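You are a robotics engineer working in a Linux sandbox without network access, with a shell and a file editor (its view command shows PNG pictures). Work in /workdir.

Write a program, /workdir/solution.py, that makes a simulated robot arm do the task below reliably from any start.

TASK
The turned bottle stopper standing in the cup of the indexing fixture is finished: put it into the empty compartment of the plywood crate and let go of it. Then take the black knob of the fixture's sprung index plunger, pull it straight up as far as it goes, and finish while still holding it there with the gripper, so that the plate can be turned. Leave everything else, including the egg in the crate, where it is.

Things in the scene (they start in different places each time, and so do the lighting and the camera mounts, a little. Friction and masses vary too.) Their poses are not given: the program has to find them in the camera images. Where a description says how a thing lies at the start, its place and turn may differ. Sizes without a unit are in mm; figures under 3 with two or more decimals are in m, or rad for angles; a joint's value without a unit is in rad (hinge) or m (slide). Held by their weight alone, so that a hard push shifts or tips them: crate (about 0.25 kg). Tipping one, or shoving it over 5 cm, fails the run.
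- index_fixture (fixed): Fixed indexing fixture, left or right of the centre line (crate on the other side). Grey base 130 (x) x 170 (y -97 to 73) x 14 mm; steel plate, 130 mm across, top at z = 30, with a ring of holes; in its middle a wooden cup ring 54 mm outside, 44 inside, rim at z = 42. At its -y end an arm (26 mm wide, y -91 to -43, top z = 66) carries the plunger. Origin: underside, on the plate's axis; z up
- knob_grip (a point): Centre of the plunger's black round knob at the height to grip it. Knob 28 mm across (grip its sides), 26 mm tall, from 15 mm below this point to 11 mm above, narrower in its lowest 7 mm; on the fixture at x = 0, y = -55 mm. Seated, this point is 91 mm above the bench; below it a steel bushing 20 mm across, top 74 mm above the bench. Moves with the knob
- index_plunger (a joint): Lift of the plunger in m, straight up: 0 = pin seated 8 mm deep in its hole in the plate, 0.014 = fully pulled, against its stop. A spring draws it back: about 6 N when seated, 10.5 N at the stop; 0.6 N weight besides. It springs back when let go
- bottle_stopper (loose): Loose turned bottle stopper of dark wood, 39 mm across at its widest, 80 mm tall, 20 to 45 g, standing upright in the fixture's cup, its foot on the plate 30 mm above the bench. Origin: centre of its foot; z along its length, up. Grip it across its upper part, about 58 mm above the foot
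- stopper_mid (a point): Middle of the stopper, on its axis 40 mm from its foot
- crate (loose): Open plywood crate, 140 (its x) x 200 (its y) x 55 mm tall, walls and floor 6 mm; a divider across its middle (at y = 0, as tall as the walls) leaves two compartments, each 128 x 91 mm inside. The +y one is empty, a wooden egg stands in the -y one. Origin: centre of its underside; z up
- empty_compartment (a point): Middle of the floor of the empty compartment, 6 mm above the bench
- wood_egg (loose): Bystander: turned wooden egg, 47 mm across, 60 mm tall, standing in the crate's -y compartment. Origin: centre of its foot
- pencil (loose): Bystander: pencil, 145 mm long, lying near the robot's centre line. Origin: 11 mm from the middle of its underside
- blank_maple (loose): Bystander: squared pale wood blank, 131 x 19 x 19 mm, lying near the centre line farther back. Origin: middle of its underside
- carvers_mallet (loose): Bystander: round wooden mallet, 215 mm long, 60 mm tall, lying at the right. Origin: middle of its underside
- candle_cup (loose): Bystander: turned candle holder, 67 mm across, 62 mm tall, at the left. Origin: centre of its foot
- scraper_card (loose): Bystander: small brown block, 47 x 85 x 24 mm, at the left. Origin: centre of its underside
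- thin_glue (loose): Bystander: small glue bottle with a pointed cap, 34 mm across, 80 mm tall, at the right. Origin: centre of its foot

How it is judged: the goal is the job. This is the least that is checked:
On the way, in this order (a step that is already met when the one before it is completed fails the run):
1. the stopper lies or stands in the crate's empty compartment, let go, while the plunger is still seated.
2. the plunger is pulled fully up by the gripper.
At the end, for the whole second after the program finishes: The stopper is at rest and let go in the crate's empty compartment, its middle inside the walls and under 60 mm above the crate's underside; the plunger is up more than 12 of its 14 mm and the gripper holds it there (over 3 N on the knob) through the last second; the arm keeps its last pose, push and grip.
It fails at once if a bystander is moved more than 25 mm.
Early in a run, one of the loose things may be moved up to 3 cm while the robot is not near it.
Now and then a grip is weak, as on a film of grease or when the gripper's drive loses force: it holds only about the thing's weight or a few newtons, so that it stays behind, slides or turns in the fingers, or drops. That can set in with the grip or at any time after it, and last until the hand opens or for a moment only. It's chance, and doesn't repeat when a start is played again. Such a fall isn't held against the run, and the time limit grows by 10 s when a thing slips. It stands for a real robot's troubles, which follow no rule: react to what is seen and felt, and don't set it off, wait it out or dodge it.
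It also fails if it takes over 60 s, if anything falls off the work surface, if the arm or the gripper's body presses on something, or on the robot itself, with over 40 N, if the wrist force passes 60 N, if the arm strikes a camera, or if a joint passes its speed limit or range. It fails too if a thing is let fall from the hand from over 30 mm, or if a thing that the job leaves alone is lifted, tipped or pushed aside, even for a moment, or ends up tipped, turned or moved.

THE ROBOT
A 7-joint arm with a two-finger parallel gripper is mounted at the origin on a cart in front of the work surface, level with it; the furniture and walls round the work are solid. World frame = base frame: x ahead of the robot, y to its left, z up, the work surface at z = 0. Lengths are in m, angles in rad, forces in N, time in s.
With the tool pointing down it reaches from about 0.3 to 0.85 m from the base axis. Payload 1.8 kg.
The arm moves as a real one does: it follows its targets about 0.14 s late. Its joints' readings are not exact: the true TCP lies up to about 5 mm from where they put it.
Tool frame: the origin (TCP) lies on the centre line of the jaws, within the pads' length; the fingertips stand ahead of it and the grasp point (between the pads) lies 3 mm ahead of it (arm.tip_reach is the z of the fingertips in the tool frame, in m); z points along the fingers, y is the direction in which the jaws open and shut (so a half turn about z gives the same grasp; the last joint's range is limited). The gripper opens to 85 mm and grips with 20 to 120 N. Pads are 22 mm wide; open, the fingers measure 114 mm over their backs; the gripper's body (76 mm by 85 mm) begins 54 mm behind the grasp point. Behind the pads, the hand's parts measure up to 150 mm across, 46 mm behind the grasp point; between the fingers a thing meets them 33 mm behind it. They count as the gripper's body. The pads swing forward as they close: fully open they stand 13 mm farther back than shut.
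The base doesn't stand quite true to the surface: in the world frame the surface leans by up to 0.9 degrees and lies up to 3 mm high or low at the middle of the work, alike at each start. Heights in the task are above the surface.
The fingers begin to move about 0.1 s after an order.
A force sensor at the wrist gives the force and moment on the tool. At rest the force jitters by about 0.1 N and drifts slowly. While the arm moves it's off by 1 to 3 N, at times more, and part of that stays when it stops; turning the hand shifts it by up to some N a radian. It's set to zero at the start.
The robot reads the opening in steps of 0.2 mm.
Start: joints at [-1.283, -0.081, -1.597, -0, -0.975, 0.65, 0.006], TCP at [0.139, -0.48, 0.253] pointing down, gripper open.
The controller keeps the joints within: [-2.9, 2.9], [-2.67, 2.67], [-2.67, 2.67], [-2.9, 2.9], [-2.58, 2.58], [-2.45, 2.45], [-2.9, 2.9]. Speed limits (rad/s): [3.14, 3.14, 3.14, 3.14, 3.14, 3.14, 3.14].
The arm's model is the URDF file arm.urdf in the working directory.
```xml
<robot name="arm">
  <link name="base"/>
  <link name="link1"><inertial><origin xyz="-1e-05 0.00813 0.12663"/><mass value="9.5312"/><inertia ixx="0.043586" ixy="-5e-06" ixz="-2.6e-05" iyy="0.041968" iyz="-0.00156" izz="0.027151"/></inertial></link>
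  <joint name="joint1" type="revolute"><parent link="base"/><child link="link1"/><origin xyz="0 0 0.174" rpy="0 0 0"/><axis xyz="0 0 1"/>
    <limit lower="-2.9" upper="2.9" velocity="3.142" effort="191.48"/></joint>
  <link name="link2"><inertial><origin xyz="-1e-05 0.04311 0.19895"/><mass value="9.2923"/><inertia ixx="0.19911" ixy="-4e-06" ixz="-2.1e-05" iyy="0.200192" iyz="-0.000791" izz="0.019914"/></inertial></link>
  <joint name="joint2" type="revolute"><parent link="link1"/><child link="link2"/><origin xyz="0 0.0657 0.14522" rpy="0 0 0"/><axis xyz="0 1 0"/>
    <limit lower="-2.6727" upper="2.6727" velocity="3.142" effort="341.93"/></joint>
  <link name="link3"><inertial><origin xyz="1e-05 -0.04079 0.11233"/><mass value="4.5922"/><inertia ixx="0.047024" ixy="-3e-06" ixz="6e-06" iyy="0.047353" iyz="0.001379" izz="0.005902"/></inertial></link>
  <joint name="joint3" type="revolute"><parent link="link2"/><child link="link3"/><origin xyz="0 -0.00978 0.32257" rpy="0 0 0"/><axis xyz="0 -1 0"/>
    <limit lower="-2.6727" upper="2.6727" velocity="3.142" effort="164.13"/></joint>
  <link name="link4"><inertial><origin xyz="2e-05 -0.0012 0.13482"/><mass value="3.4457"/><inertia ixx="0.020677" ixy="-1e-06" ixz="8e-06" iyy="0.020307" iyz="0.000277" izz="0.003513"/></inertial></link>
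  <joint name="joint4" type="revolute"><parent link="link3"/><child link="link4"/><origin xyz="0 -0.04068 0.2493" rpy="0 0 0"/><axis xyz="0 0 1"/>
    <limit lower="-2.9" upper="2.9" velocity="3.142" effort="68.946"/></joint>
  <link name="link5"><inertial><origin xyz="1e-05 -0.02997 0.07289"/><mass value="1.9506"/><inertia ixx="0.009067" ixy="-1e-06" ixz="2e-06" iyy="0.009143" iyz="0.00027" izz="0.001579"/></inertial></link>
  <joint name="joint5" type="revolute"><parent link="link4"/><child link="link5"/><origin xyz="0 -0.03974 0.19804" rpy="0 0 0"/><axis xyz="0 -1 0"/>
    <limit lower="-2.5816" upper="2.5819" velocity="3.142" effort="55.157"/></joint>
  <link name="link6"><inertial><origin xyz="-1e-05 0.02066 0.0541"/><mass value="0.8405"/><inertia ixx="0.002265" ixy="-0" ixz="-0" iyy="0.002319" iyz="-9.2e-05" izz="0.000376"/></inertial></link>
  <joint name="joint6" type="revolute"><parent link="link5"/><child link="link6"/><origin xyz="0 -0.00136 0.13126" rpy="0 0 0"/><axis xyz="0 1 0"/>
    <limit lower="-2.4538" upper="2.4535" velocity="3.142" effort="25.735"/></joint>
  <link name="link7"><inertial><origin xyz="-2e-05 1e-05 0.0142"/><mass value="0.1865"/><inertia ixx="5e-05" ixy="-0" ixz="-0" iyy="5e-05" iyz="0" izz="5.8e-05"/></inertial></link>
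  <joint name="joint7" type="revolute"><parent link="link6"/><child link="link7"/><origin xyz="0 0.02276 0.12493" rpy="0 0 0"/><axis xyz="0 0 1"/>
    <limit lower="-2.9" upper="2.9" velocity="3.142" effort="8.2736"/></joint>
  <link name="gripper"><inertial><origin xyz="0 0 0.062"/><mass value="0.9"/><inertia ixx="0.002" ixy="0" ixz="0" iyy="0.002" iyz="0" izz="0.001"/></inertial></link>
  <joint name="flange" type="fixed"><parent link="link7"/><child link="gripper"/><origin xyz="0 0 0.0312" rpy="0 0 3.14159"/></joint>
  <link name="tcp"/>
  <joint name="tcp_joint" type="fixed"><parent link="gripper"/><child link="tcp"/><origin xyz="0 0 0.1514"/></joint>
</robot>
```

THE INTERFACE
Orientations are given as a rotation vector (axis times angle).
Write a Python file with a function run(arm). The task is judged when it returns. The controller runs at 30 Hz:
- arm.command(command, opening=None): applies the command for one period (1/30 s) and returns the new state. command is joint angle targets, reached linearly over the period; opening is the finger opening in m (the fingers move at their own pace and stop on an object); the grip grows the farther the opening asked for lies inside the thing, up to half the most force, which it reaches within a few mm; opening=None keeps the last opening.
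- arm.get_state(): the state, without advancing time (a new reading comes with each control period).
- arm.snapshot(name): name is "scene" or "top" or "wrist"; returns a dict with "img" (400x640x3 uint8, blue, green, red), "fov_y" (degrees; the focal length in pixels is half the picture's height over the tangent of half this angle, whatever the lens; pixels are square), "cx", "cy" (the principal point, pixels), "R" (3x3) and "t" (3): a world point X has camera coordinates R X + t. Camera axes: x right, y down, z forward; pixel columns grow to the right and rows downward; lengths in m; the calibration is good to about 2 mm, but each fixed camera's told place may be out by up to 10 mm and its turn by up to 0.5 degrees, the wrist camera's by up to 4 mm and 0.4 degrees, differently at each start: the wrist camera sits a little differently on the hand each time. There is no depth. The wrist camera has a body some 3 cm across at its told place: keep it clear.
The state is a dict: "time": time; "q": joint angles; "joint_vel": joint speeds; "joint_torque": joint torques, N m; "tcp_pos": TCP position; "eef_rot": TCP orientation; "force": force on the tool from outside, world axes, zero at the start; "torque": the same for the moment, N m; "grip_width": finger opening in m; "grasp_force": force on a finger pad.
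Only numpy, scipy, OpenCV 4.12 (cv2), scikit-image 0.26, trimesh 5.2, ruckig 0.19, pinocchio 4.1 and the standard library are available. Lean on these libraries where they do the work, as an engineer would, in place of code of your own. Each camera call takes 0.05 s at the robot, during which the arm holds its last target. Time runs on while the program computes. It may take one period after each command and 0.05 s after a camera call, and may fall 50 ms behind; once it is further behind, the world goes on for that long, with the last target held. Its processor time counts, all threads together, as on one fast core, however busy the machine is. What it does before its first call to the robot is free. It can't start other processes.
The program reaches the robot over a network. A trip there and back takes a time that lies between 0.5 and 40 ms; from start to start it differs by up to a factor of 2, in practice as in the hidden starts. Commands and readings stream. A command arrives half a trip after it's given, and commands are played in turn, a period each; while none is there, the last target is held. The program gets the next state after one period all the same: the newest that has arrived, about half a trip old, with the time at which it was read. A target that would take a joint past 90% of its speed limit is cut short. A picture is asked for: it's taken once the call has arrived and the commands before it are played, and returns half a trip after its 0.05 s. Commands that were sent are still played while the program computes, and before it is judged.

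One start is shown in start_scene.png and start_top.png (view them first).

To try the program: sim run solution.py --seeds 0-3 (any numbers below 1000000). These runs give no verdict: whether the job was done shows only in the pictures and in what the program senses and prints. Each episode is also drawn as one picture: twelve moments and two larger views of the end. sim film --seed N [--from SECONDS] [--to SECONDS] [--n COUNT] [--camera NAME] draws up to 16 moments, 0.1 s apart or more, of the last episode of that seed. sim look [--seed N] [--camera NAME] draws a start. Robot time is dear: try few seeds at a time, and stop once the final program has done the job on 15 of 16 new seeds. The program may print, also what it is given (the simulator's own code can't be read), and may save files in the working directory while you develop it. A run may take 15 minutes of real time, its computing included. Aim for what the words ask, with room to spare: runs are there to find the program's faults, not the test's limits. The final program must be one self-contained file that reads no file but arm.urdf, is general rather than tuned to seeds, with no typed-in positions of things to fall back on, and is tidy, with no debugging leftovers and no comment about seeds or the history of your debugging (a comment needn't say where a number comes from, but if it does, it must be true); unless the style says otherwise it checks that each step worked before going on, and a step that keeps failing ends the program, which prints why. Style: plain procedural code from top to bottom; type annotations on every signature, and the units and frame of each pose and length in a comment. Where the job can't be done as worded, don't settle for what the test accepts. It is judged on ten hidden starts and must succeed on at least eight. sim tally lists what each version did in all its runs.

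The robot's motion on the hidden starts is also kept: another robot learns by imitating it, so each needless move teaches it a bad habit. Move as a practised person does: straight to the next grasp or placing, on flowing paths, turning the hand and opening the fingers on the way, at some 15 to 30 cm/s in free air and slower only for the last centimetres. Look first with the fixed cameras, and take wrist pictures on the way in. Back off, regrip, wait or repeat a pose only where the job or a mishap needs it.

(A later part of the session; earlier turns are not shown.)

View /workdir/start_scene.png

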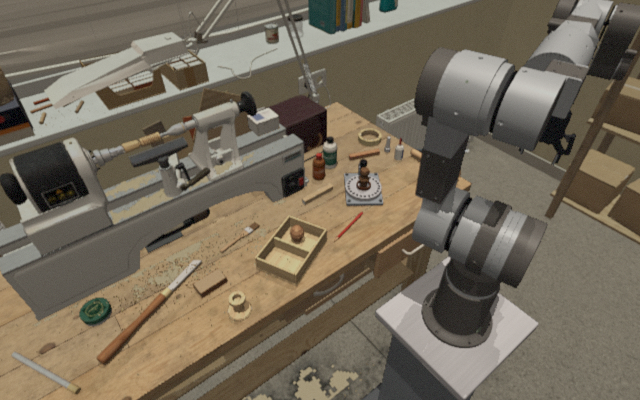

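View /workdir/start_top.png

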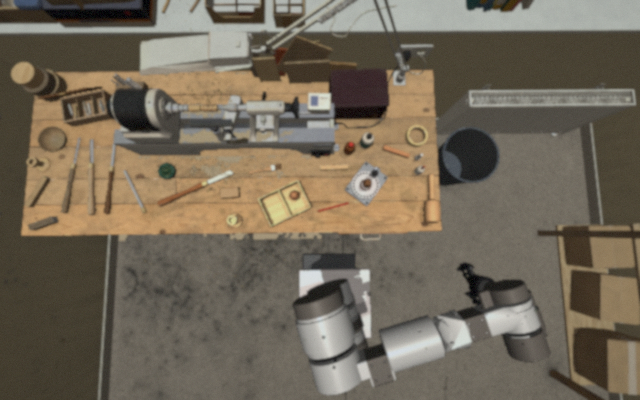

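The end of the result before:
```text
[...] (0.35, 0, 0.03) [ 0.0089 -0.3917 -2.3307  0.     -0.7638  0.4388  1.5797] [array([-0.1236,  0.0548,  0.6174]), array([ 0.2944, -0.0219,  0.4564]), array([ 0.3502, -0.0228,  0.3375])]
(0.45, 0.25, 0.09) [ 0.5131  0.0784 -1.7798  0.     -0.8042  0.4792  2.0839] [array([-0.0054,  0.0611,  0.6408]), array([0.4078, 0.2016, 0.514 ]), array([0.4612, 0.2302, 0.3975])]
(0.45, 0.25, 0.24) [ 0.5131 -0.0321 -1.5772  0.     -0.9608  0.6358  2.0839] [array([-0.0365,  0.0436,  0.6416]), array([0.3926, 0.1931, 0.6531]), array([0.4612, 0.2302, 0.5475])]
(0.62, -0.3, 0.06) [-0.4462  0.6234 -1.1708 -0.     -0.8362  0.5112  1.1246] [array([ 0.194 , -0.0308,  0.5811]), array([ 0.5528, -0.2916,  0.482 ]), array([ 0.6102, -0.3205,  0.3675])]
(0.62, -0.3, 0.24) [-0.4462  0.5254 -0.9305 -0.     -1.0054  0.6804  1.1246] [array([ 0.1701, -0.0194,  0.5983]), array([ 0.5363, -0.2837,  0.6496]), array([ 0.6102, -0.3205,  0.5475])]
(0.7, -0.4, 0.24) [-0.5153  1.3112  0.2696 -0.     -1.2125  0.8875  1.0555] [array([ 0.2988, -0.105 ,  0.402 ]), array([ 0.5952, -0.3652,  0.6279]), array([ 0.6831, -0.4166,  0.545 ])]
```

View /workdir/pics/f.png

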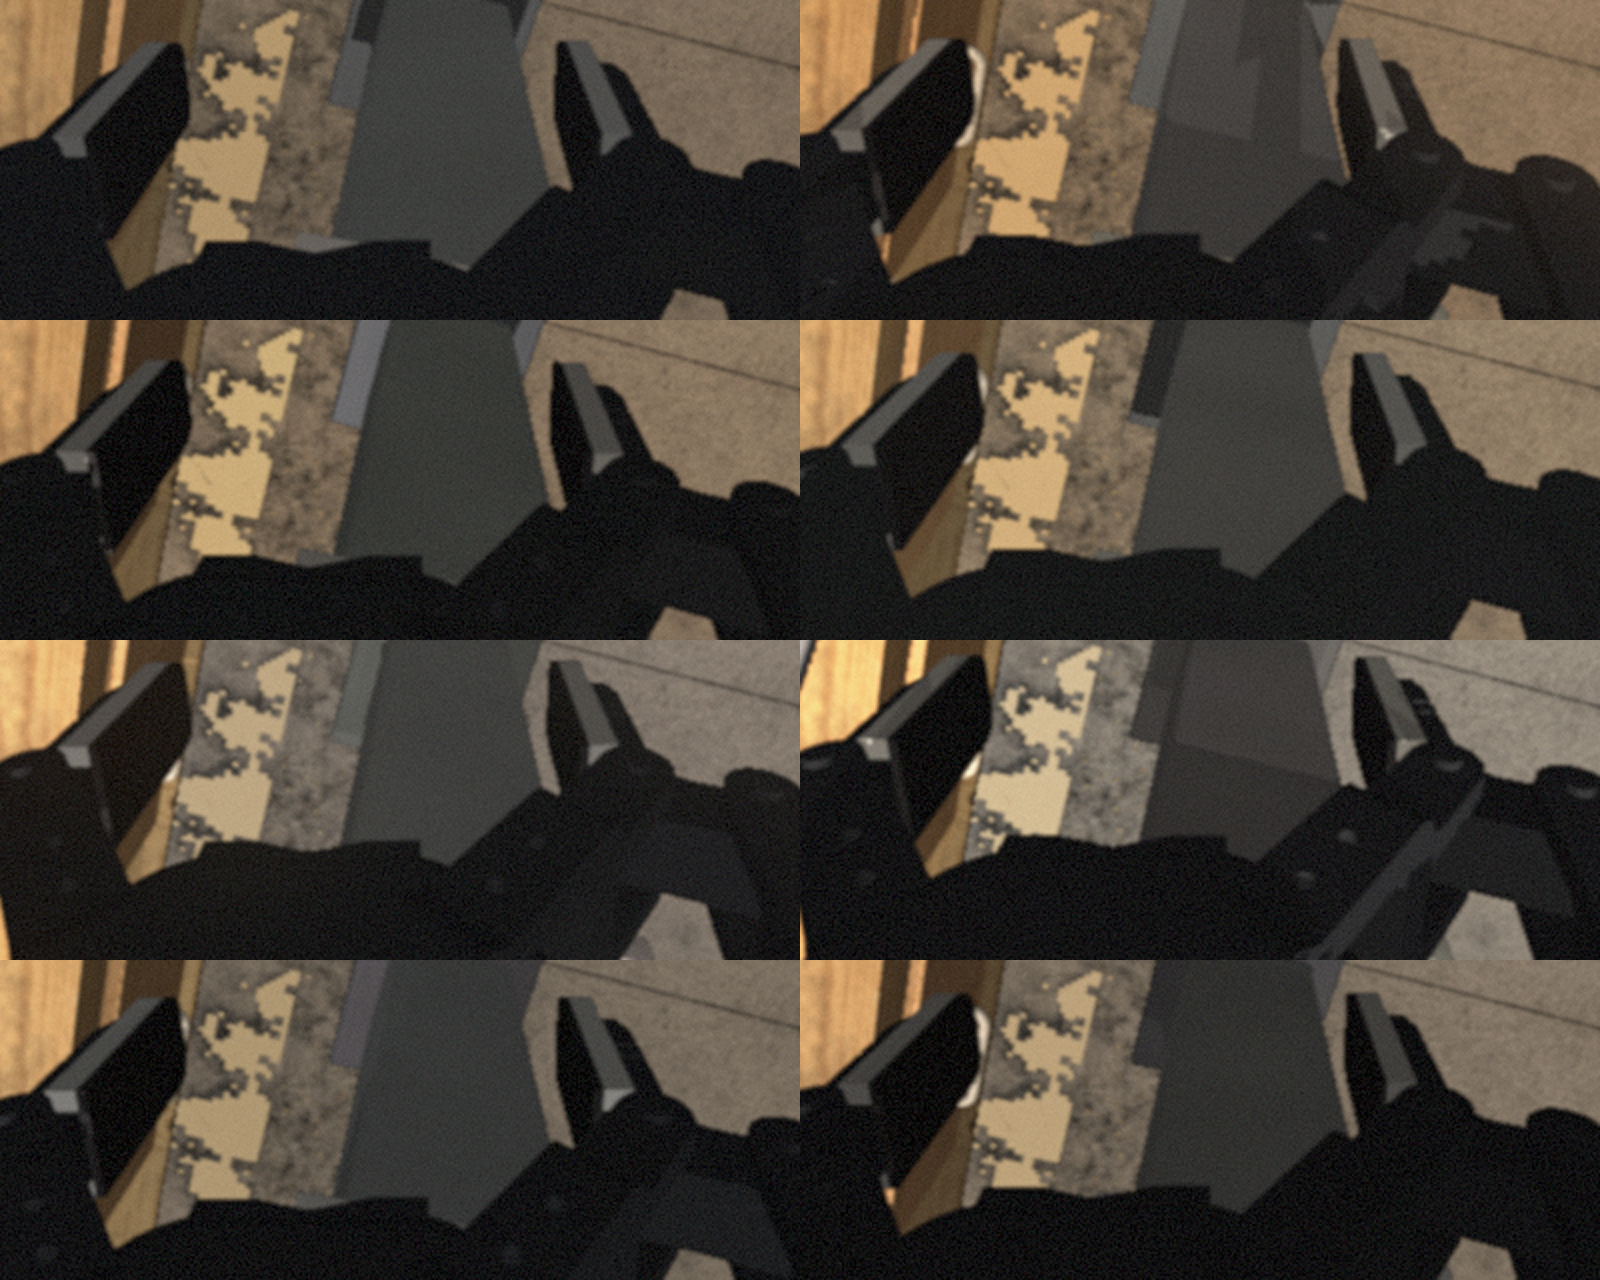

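```bash
cd /workdir; cat > dev/coarse.py <<'E'
import numpy as np, cv2
def project(c,X):
    f=200/np.tan(np.radians(c["fov_y"])/2);P=X@c["R"].T+c["t"]
    return f*P[...,:2]/P[...,2:]+[c["cx"],c["cy"]]
def plan(c,xs,ys,z):
    X=np.stack([*np.meshgrid(xs,ys,indexing="ij"),np.full((len(xs),len(ys)),z)],-1)
    uv=project(c,X).astype(np.float32)
    return np.log(cv2.remap(c["img"],uv,None,cv2.INTER_LINEAR,borderMode=cv2.BORDER_REPLICATE).astype(np.float32)+8)
S=0.004
xs=np.arange(0.22,0.8,S);ys=np.arange(-0.52,0.52,S)
def loc(yaw,n):
    a=np.arange(-n,n+1)*S;X,Y=np.meshgrid(a,a,indexing="ij")
    return np.cos(yaw)*X+np.sin(yaw)*Y,-np.sin(yaw)*X+np.cos(yaw)*Y
def corr(im,k): return cv2.filter2D(im,-1,(k).astype(np.float32))
def nrm(m): return m/m.sum()
def fixture(c):
    L=plan(c,xs,ys,0.02);g=np.clip(L[...,0]-L[...,2],-0.5,-0.1)/0.4
    best=(-9,)
    for yaw in np.radians(np.arange(-90,90,6)):
        u,v=loc(yaw,32);d=np.maximum(abs(u)-.065,abs(v)-.085)
        s=corr(g,nrm((d<0)&(d>-.03))-nrm((d>0)&(d<.02)))
        i=np.unravel_index(s.argmax(),s.shape)
        if s[i]>best[0]:best=(s[i],xs[i[0]],ys[i[1]],yaw)
    s,x,y,yaw=best;o=[]
    blur=cv2.GaussianBlur(c["img"],(0,0),1)
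    for a in(yaw,yaw+np.pi):
        e=np.array([-np.sin(a),np.cos(a)]);p=np.array([x,y])+.012*e
        u,v=project(c,np.r_[p-.055*e,.095]);o.append((int(blur[int(v+.5),int(u+.5)].max()),*p,a))
    return s,sorted(o)
def crate(c,fx):
    L=plan(c,xs,ys,0.05);L=cv2.GaussianBlur(L,(0,0),.7)
    gx,gy=np.gradient(L[...,1])
    X,Y=np.meshgrid(xs,ys,indexing="ij")
    a=fx[2];u=np.cos(a)*(X-fx[0])+np.sin(a)*(Y-fx[1]);v=-np.sin(a)*(X-fx[0])+np.cos(a)*(Y-fx[1])
    free=(np.maximum(abs(u)-.065,abs(v+.012)-.085)>.01)
    yel=(L[...,1]-L[...,2]);wood=(L[...,2]-L[...,0]>.25)&free
    lum=L[...,1]
    res=[]
    for yaw in np.radians(np.arange(-90,90,4)):
        u,v=loc(yaw,36);d=np.maximum(abs(u)-.07,abs(v)-.1)
        gu=np.minimum(abs(np.cos(yaw)*gx+np.sin(yaw)*gy),.05);gv=np.minimum(abs(-np.sin(yaw)*gx+np.cos(yaw)*gy),.05)
        e=((gu-gv)/.05*wood).astype(np.float32)
        k=nrm((abs(abs(u)-.067)<.007)&(abs(v)<.09))-nrm(((abs(abs(v)-.097)<.007)|(abs(v)<.007))&(abs(u)<.06))
        s=corr(e,k)
        i=np.unravel_index(s.argmax(),s.shape);res.append((s[i],xs[i[0]],ys[i[1]],yaw,s))
    res.sort(key=lambda r:-r[0]);s,x,y,yaw,_=res[0]
    far=np.hypot(X-x,Y-y)>.03
    second=max(r[4][far].max() for r in res)
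    u=np.cos(yaw)*(X-x)+np.sin(yaw)*(Y-y);v=-np.sin(yaw)*(X-x)+np.cos(yaw)*(Y-y)
    red=cv2.GaussianBlur(-yel,(0,0),2)
    eg=[red[(abs(u)<.05)&(abs(v-sg*.048)<.03)].max() for sg in(-1,1)]
    return s,second,x,y,yaw+(np.pi if eg[1]>eg[0] else 0),eg
if __name__=="__main__":
    import pickle,time
    np.set_printoptions(precision=3,suppress=True)
    for i in range(8):
        d=pickle.load(open(f"data/start_{i}.pkl","rb"));t=time.process_time()
        s,o=fixture(d["top"]);t1=time.process_time();cr=crate(d["top"],o[0][1:])
        print(i,round(s,2),np.array(o[0]),o[1][0],np.array(cr[:5]),np.array(cr[5]),round(t1-t,2),round(time.process_time()-t1,2))
E
python3 dev/coarse.py
```

```text
0 0.83 [65.     0.471  0.21  -0.628] 202 [ 1.202  0.772  0.532 -0.216  0.244] [0.302 0.165] 0.09 0.16
1 0.85 [39.     0.555 -0.185  0.419] 81 [ 0.982  0.685  0.476  0.204 -0.105] [0.319 0.156] 0.12 0.21
2 0.85 [68.     0.482  0.246 -0.524] 196 [ 1.178  0.728  0.504 -0.152 -0.454] [0.305 0.158] 0.09 0.18
3 0.82 [86.     0.442  0.116  0.209] 203 [ 1.04   0.747  0.464 -0.116  0.175] [0.303 0.176] 0.09 0.18
4 0.86 [69.     0.437  0.264 -0.105] 217 [ 1.268  0.836  0.576 -0.248 -0.384] [0.284 0.017] 0.09 0.17
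5 0.88 [58.     0.43  -0.268 -0.209] 120 [ 0.839  0.641  0.504  0.108 -0.105] [0.311 0.078] 0.08 0.17
6 0.8 [79.     0.455  0.152  0.105] 193 [ 1.273  0.803  0.588 -0.22  -0.175] [0.281 0.144] 0.08 0.18
7 0.86 [64.     0.48  -0.096  0.   ] 133 [0.894 0.619 0.516 0.152 0.314] [0.297 0.171] 0.08 0.17
```

```bash
cd /workdir; cat > dev/mot.py <<'E'
import numpy as np, pinocchio as pin
from ruckig import Ruckig, InputParameter, OutputParameter, Synchronization as Sy, Result
m=pin.buildModelFromUrdf("/workdir/arm.urdf");D=m.createData();F=m.getFrameId("tcp")
class M:
    def __init__(s,arm):
        s.arm=arm;s.st=arm.get_state();s.q=s.st["q"].copy();s.q0=s.q.copy();s.log=[]
        pin.framesForwardKinematics(m,D,s.q);T=D.oMf[F]
        s.o=Ruckig(4,1/30);s.i=InputParameter(4);s.out=OutputParameter(4)
        s.i.current_position=[*T.translation,np.arctan2(T.rotation[1,0],T.rotation[0,0])]
        s.i.max_acceleration=[.8,.8,.8,4];s.i.max_jerk=[5,5,5,25];s.op=None
    @property
    def p(s): return np.array(s.i.current_position)
    def step(s,goal,v):
        s.i.target_position=list(goal);s.i.max_velocity=[v,v,v,1.2]
        r=s.o.update(s.i,s.out);s.out.pass_to_input(s.i);p=s.p
        R=pin.rpy.rpyToMatrix(np.pi,0,p[3]);q=s.q
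        for _ in range(3):
            pin.framesForwardKinematics(m,D,q);T=D.oMf[F]
            e=np.r_[p[:3]-T.translation,pin.log3(R@T.rotation.T),s.q0[4]+s.q0[5]-q[4]-q[5]]
            J=np.vstack([pin.computeFrameJacobian(m,D,q,F,pin.LOCAL_WORLD_ALIGNED),[0,0,0,0,1,1,0]])
            q=q+np.linalg.solve(J,e)
        s.q=q;s.st=s.arm.command(q,s.op);s.log.append((p,q,s.st));return r==Result.Finished
    def go(s,goal,v=.27,near=0):
        while not s.step(goal,v):
            if np.linalg.norm(s.p[:3]-goal[:3])<near:break
    def wait(s,n):
        for _ in range(n): s.step(s.p,.1)
E
cat > dev/probe1.py <<'E'
import numpy as np, pickle, time
exec(open("/workdir/dev/mot.py").read())
exec(open("/workdir/dev/coarse.py").read().split("if __name__")[0])
def run(arm):
    top=arm.snapshot("top");pics=[arm.snapshot("wrist")]
    _,o=fixture(top);fx=o[0][1:];cr=crate(top,fx)[2:5]
    r=M(arm);sts=[r.st]
    def snap(): pics.append(arm.snapshot("wrist"));sts.append(arm.get_state())
    yaw=max(fx[2],-.4)-np.pi/2
    g=np.array([fx[0],fx[1],.21,yaw])
    r.go(g,near=.12);snap();r.go(g,near=.04);snap();r.go(g);r.wait(10);snap()
    g[2]=.15;r.go(g);r.wait(10);snap()
    g[2]=.2;r.go(g,near=.02)
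    g=np.array([cr[0]-.0485*np.sin(cr[2]),cr[1]+.0485*np.cos(cr[2]),.19,max(cr[2],-.4)-np.pi/2])
    r.op=.039
    r.go(g,near=.08);snap();r.go(g);r.wait(8);snap()
    name="/workdir/data/p1_%03d.pkl"%int(fx[1]*1000+500)
    pickle.dump(dict(top=top,pics=pics,sts=sts,log=r.log,fx=fx,cr=cr),open(name,"wb"));print(name)
E
sim run dev/probe1.py --seeds 0-2
```

```text
seed 0: ran (9.0 s, 0.12 s of it while the program computed)
  peaks (forces smoothed over 0.04 s; joint_speed as a share of its limit): {'wrist_N': 2.38, 'joint_speed': 0.36}
  printed:
    /workdir/data/p1_709.pkl
seed 1: ran (8.37 s, 0.13 s of it while the program computed)
  peaks (forces smoothed over 0.04 s; joint_speed as a share of its limit): {'wrist_N': 2.68, 'joint_speed': 0.25}
  printed:
    /workdir/data/p1_314.pkl
seed 2: ran (9.06 s, 0.11 s of it while the program computed)
  peaks (forces smoothed over 0.04 s; joint_speed as a share of its limit): {'wrist_N': 2.39, 'joint_speed': 0.35}
  printed:
    /workdir/data/p1_746.pkl
seed 0 drawn, picture: /workdir/pics/film_11_0.png
seed 1 drawn, picture: /workdir/pics/film_11_1.png
seed 2 drawn, picture: /workdir/pics/film_11_2.png
3 run
```

```bash
cd /workdir; cat > dev/v1.py <<'E'
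import numpy as np,pickle,cv2
np.set_printoptions(precision=4,suppress=True,linewidth=170)
R=[]
for n in(709,314,746):
    d=pickle.load(open(f"data/p1_{n}.pkl","rb"));R.append(np.vstack([p["img"] for p in d["pics"][1:]]))
cv2.imwrite("pics/w.png",np.hstack(R))
for p,q,s in d["log"][::4]: print(round(s["time"],3),p,s["tcp_pos"]-p[:3],s["force"].round(1),round(s["grip_width"],4))
E
python3 dev/v1.py
```

View /workdir/pics/w.png

View /workdir/pics/film_11_0.png

```text
0.267 [ 0.1393 -0.4788  0.2502 -1.289 ] [-0. -0.  0.] [ 0.1 -0.1 -0. ] 0.0854
0.4 [ 0.1431 -0.475   0.2487 -1.3051] [-0.0039 -0.0039  0.0016] [ 0.1 -0.1 -0.1] 0.0854
0.533 [ 0.1566 -0.4586  0.247  -1.3355] [-0.0138 -0.0169  0.0023] [-0.3 -1.   0.2] 0.0854
0.667 [ 0.1725 -0.4288  0.2453 -1.3659] [-0.0177 -0.0314  0.002 ] [-0.  -0.2 -0.2] 0.0854
0.8 [ 0.1884 -0.393   0.2435 -1.3962] [-0.0175 -0.0407  0.0028] [-0.3 -0.5  1. ] 0.0854
0.933 [ 0.2043 -0.357   0.2418 -1.4266] [-0.0159 -0.0447  0.0043] [-0.3 -1.1  0.1] 0.0854
1.067 [ 0.2202 -0.321   0.24   -1.457 ] [-0.0156 -0.0446  0.0048] [-0.1 -0.8  0.6] 0.0854
1.2 [ 0.2361 -0.285   0.2383 -1.4874] [-0.0152 -0.0445  0.0051] [-0.8 -0.4 -0.1] 0.0854
1.333 [ 0.252  -0.249   0.2365 -1.5178] [-0.0149 -0.0443  0.0052] [ 0.1 -1.1 -1.1] 0.0854
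1.467 [ 0.2679 -0.213   0.2348 -1.5482] [-0.0146 -0.044   0.0053] [ 0.3 -0.2 -0.9] 0.0854
1.6 [ 0.2838 -0.177   0.2331 -1.5785] [-0.0143 -0.0438  0.0054] [ 0.   0.3 -0.3] 0.0854
1.733 [ 0.2997 -0.141   0.2313 -1.6089] [-0.014  -0.0435  0.0054] [-0.2 -0.7 -0.4] 0.0854
1.867 [ 0.3156 -0.105   0.2296 -1.6393] [-0.0137 -0.0431  0.0054] [ 0.  -0.9 -0. ] 0.0854
2.0 [ 0.3315 -0.069   0.2278 -1.6697] [-0.0152 -0.0422  0.0058] [-1.5  0.3 -0.4] 0.0854
2.133 [ 0.3474 -0.033   0.2261 -1.7001] [-0.0197 -0.0409  0.0027] [-0.9  0.2 -1.2] 0.0854
2.267 [ 0.3633  0.003   0.2244 -1.7305] [-0.0197 -0.0413  0.0025] [ 0.6 -0.8 -0.1] 0.0854
2.4 [ 0.3792  0.039   0.2226 -1.7608] [-0.0199 -0.0416  0.0025] [-1.2 -0.3  0.2] 0.0854
2.533 [ 0.3951  0.075   0.2209 -1.7912] [-0.0201 -0.0418  0.0024] [-0.5 -0.7  0.3] 0.0854
2.667 [ 0.411   0.111   0.2191 -1.8216] [-0.0202 -0.0421  0.0024] [-1.3 -0.6 -0.5] 0.0854
2.8 [ 0.4269  0.147   0.2174 -1.852 ] [-0.0203 -0.0424  0.0023] [-1.  -0.8 -1.2] 0.0854
3.008 [ 0.4428  0.183   0.2156 -1.8824] [-0.0187 -0.0365  0.0009] [-2.  -2.9 -0.1] 0.0854
3.142 [ 0.4587  0.2163  0.2139 -1.9128] [-0.0199 -0.0393  0.0024] [-0.4 -1.6  0.5] 0.0854
3.342 [ 0.4739  0.238   0.2122 -1.9431] [-0.0179 -0.0236  0.0002] [-1.2 -2.4  0.4] 0.0854
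3.475 [ 0.4815  0.2459  0.2104 -1.9684] [-0.0121 -0.0125  0.0013] [-0.6 -0.2  0.2] 0.0854
3.608 [ 0.482   0.2464  0.21   -1.9708] [-0.0046 -0.0036 -0.0012] [-0.4 -0.6 -0.1] 0.0854
3.742 [ 0.482   0.2464  0.21   -1.9708] [-0.0019 -0.0011 -0.0006] [-0.6 -0.9 -0. ] 0.0854
3.875 [ 0.482   0.2464  0.21   -1.9708] [-0.0009 -0.0002  0.0004] [-0.8 -0.6  0.3] 0.0854
4.075 [ 0.482   0.2464  0.2092 -1.9708] [-0.0004 -0.0002  0.001 ] [-0.5 -0.9  0.1] 0.0854
4.208 [ 0.482   0.2464  0.1998 -1.9708] [0.0004 0.0003 0.01  ] [-1.1 -0.7  0.4] 0.0854
4.342 [ 0.482   0.2464  0.1798 -1.9708] [0.0044 0.0021 0.0256] [ 0.2 -0.5  1.7] 0.0854
4.475 [ 0.482   0.2464  0.1599 -1.9708] [0.0013 0.0007 0.0235] [-1.5 -0.3  0.4] 0.0854
4.608 [ 0.482   0.2464  0.1508 -1.9708] [-0.0005 -0.0003  0.0111] [-0.5 -1.5 -0.2] 0.0854
4.742 [ 0.482   0.2464  0.15   -1.9708] [-0.0009 -0.0005  0.0015] [-0.5 -0.9 -0.5] 0.0854
4.875 [ 0.482   0.2464  0.15   -1.9708] [0.0005 0.0002 0.0009] [-0.3 -1.   0.2] 0.0854
5.008 [ 0.482   0.2464  0.15   -1.9708] [0.0005 0.0002 0.0007] [-0.5 -0.9 -0.1] 0.0854
5.208 [ 0.482   0.2464  0.1508 -1.9708] [ 0.0002  0.     -0.0006] [-0.6 -0.9  0.2] 0.0854
5.342 [ 0.482   0.2464  0.1601 -1.9708] [ 0.0002  0.0001 -0.0099] [-0.7 -0.8  0.1] 0.0854
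5.475 [ 0.482   0.2464  0.1785 -1.9708] [-0.0023 -0.0012 -0.026 ] [-0.9 -1.2 -1.9] 0.0854
5.608 [ 0.4828  0.2456  0.1947 -1.9708] [-0.0013  0.0006 -0.0217] [-0.8 -0.2  0.4] 0.0854
5.742 [ 0.4862  0.2361  0.1997 -1.9708] [-0.0024  0.0111 -0.0068] [-0.3 -0.7  1.1] 0.0708
5.875 [ 0.4896  0.2127  0.199  -1.9708] [-0.0039  0.0264 -0.    ] [-0.8 -0.8 -0.1] 0.0515
6.008 [ 0.4931  0.1786  0.1981 -1.9708] [-0.0013  0.0387  0.0043] [-0.6 -0.2  0.4] 0.039
6.142 [ 0.4966  0.1426  0.1973 -1.9708] [-0.0021  0.0416  0.0039] [-1.  -0.6 -0.2] 0.039
6.275 [ 0.5     0.1066  0.1964 -1.9708] [-0.0024  0.0417  0.0042] [-0.7 -1.9 -0.1] 0.039
6.408 [ 0.5035  0.0706  0.1956 -1.9708] [-0.0029  0.0415  0.0043] [-1.  -1.  -0.3] 0.039
6.542 [ 0.5069  0.0346  0.1947 -1.9708] [-0.0034  0.0414  0.0043] [ 0.4 -1.   0. ] 0.039
6.675 [ 0.5104 -0.0014  0.1939 -1.9708] [-0.004   0.0414  0.0042] [-0.8 -0.9 -0.9] 0.039
6.808 [ 0.5139 -0.0374  0.193  -1.9708] [-0.0054  0.0414  0.005 ] [ 1.1 -0.2  1.7] 0.039
7.008 [ 0.5173 -0.072   0.1922 -1.9708] [-0.0078  0.0348  0.0024] [-0.6  1.6  0. ] 0.039
7.142 [ 0.5208 -0.0967  0.1913 -1.9708] [-0.0077  0.0299  0.003 ] [ 0.9 -0.8  0.6] 0.039
7.275 [ 0.5242 -0.1073  0.1905 -1.9708] [-0.008   0.0154  0.0026] [-0.8 -2.3  0.9] 0.039
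7.408 [ 0.5253 -0.1084  0.19   -1.9708] [-0.0038  0.0036  0.0016] [-0.5 -1.7  0.1] 0.039
7.542 [ 0.5253 -0.1084  0.19   -1.9708] [-0.0017  0.0009  0.0002] [-0.8 -0.9 -0.2] 0.039
7.675 [ 0.5253 -0.1084  0.19   -1.9708] [-0.0007  0.0006  0.0003] [-0.6 -1.  -0. ] 0.039
```

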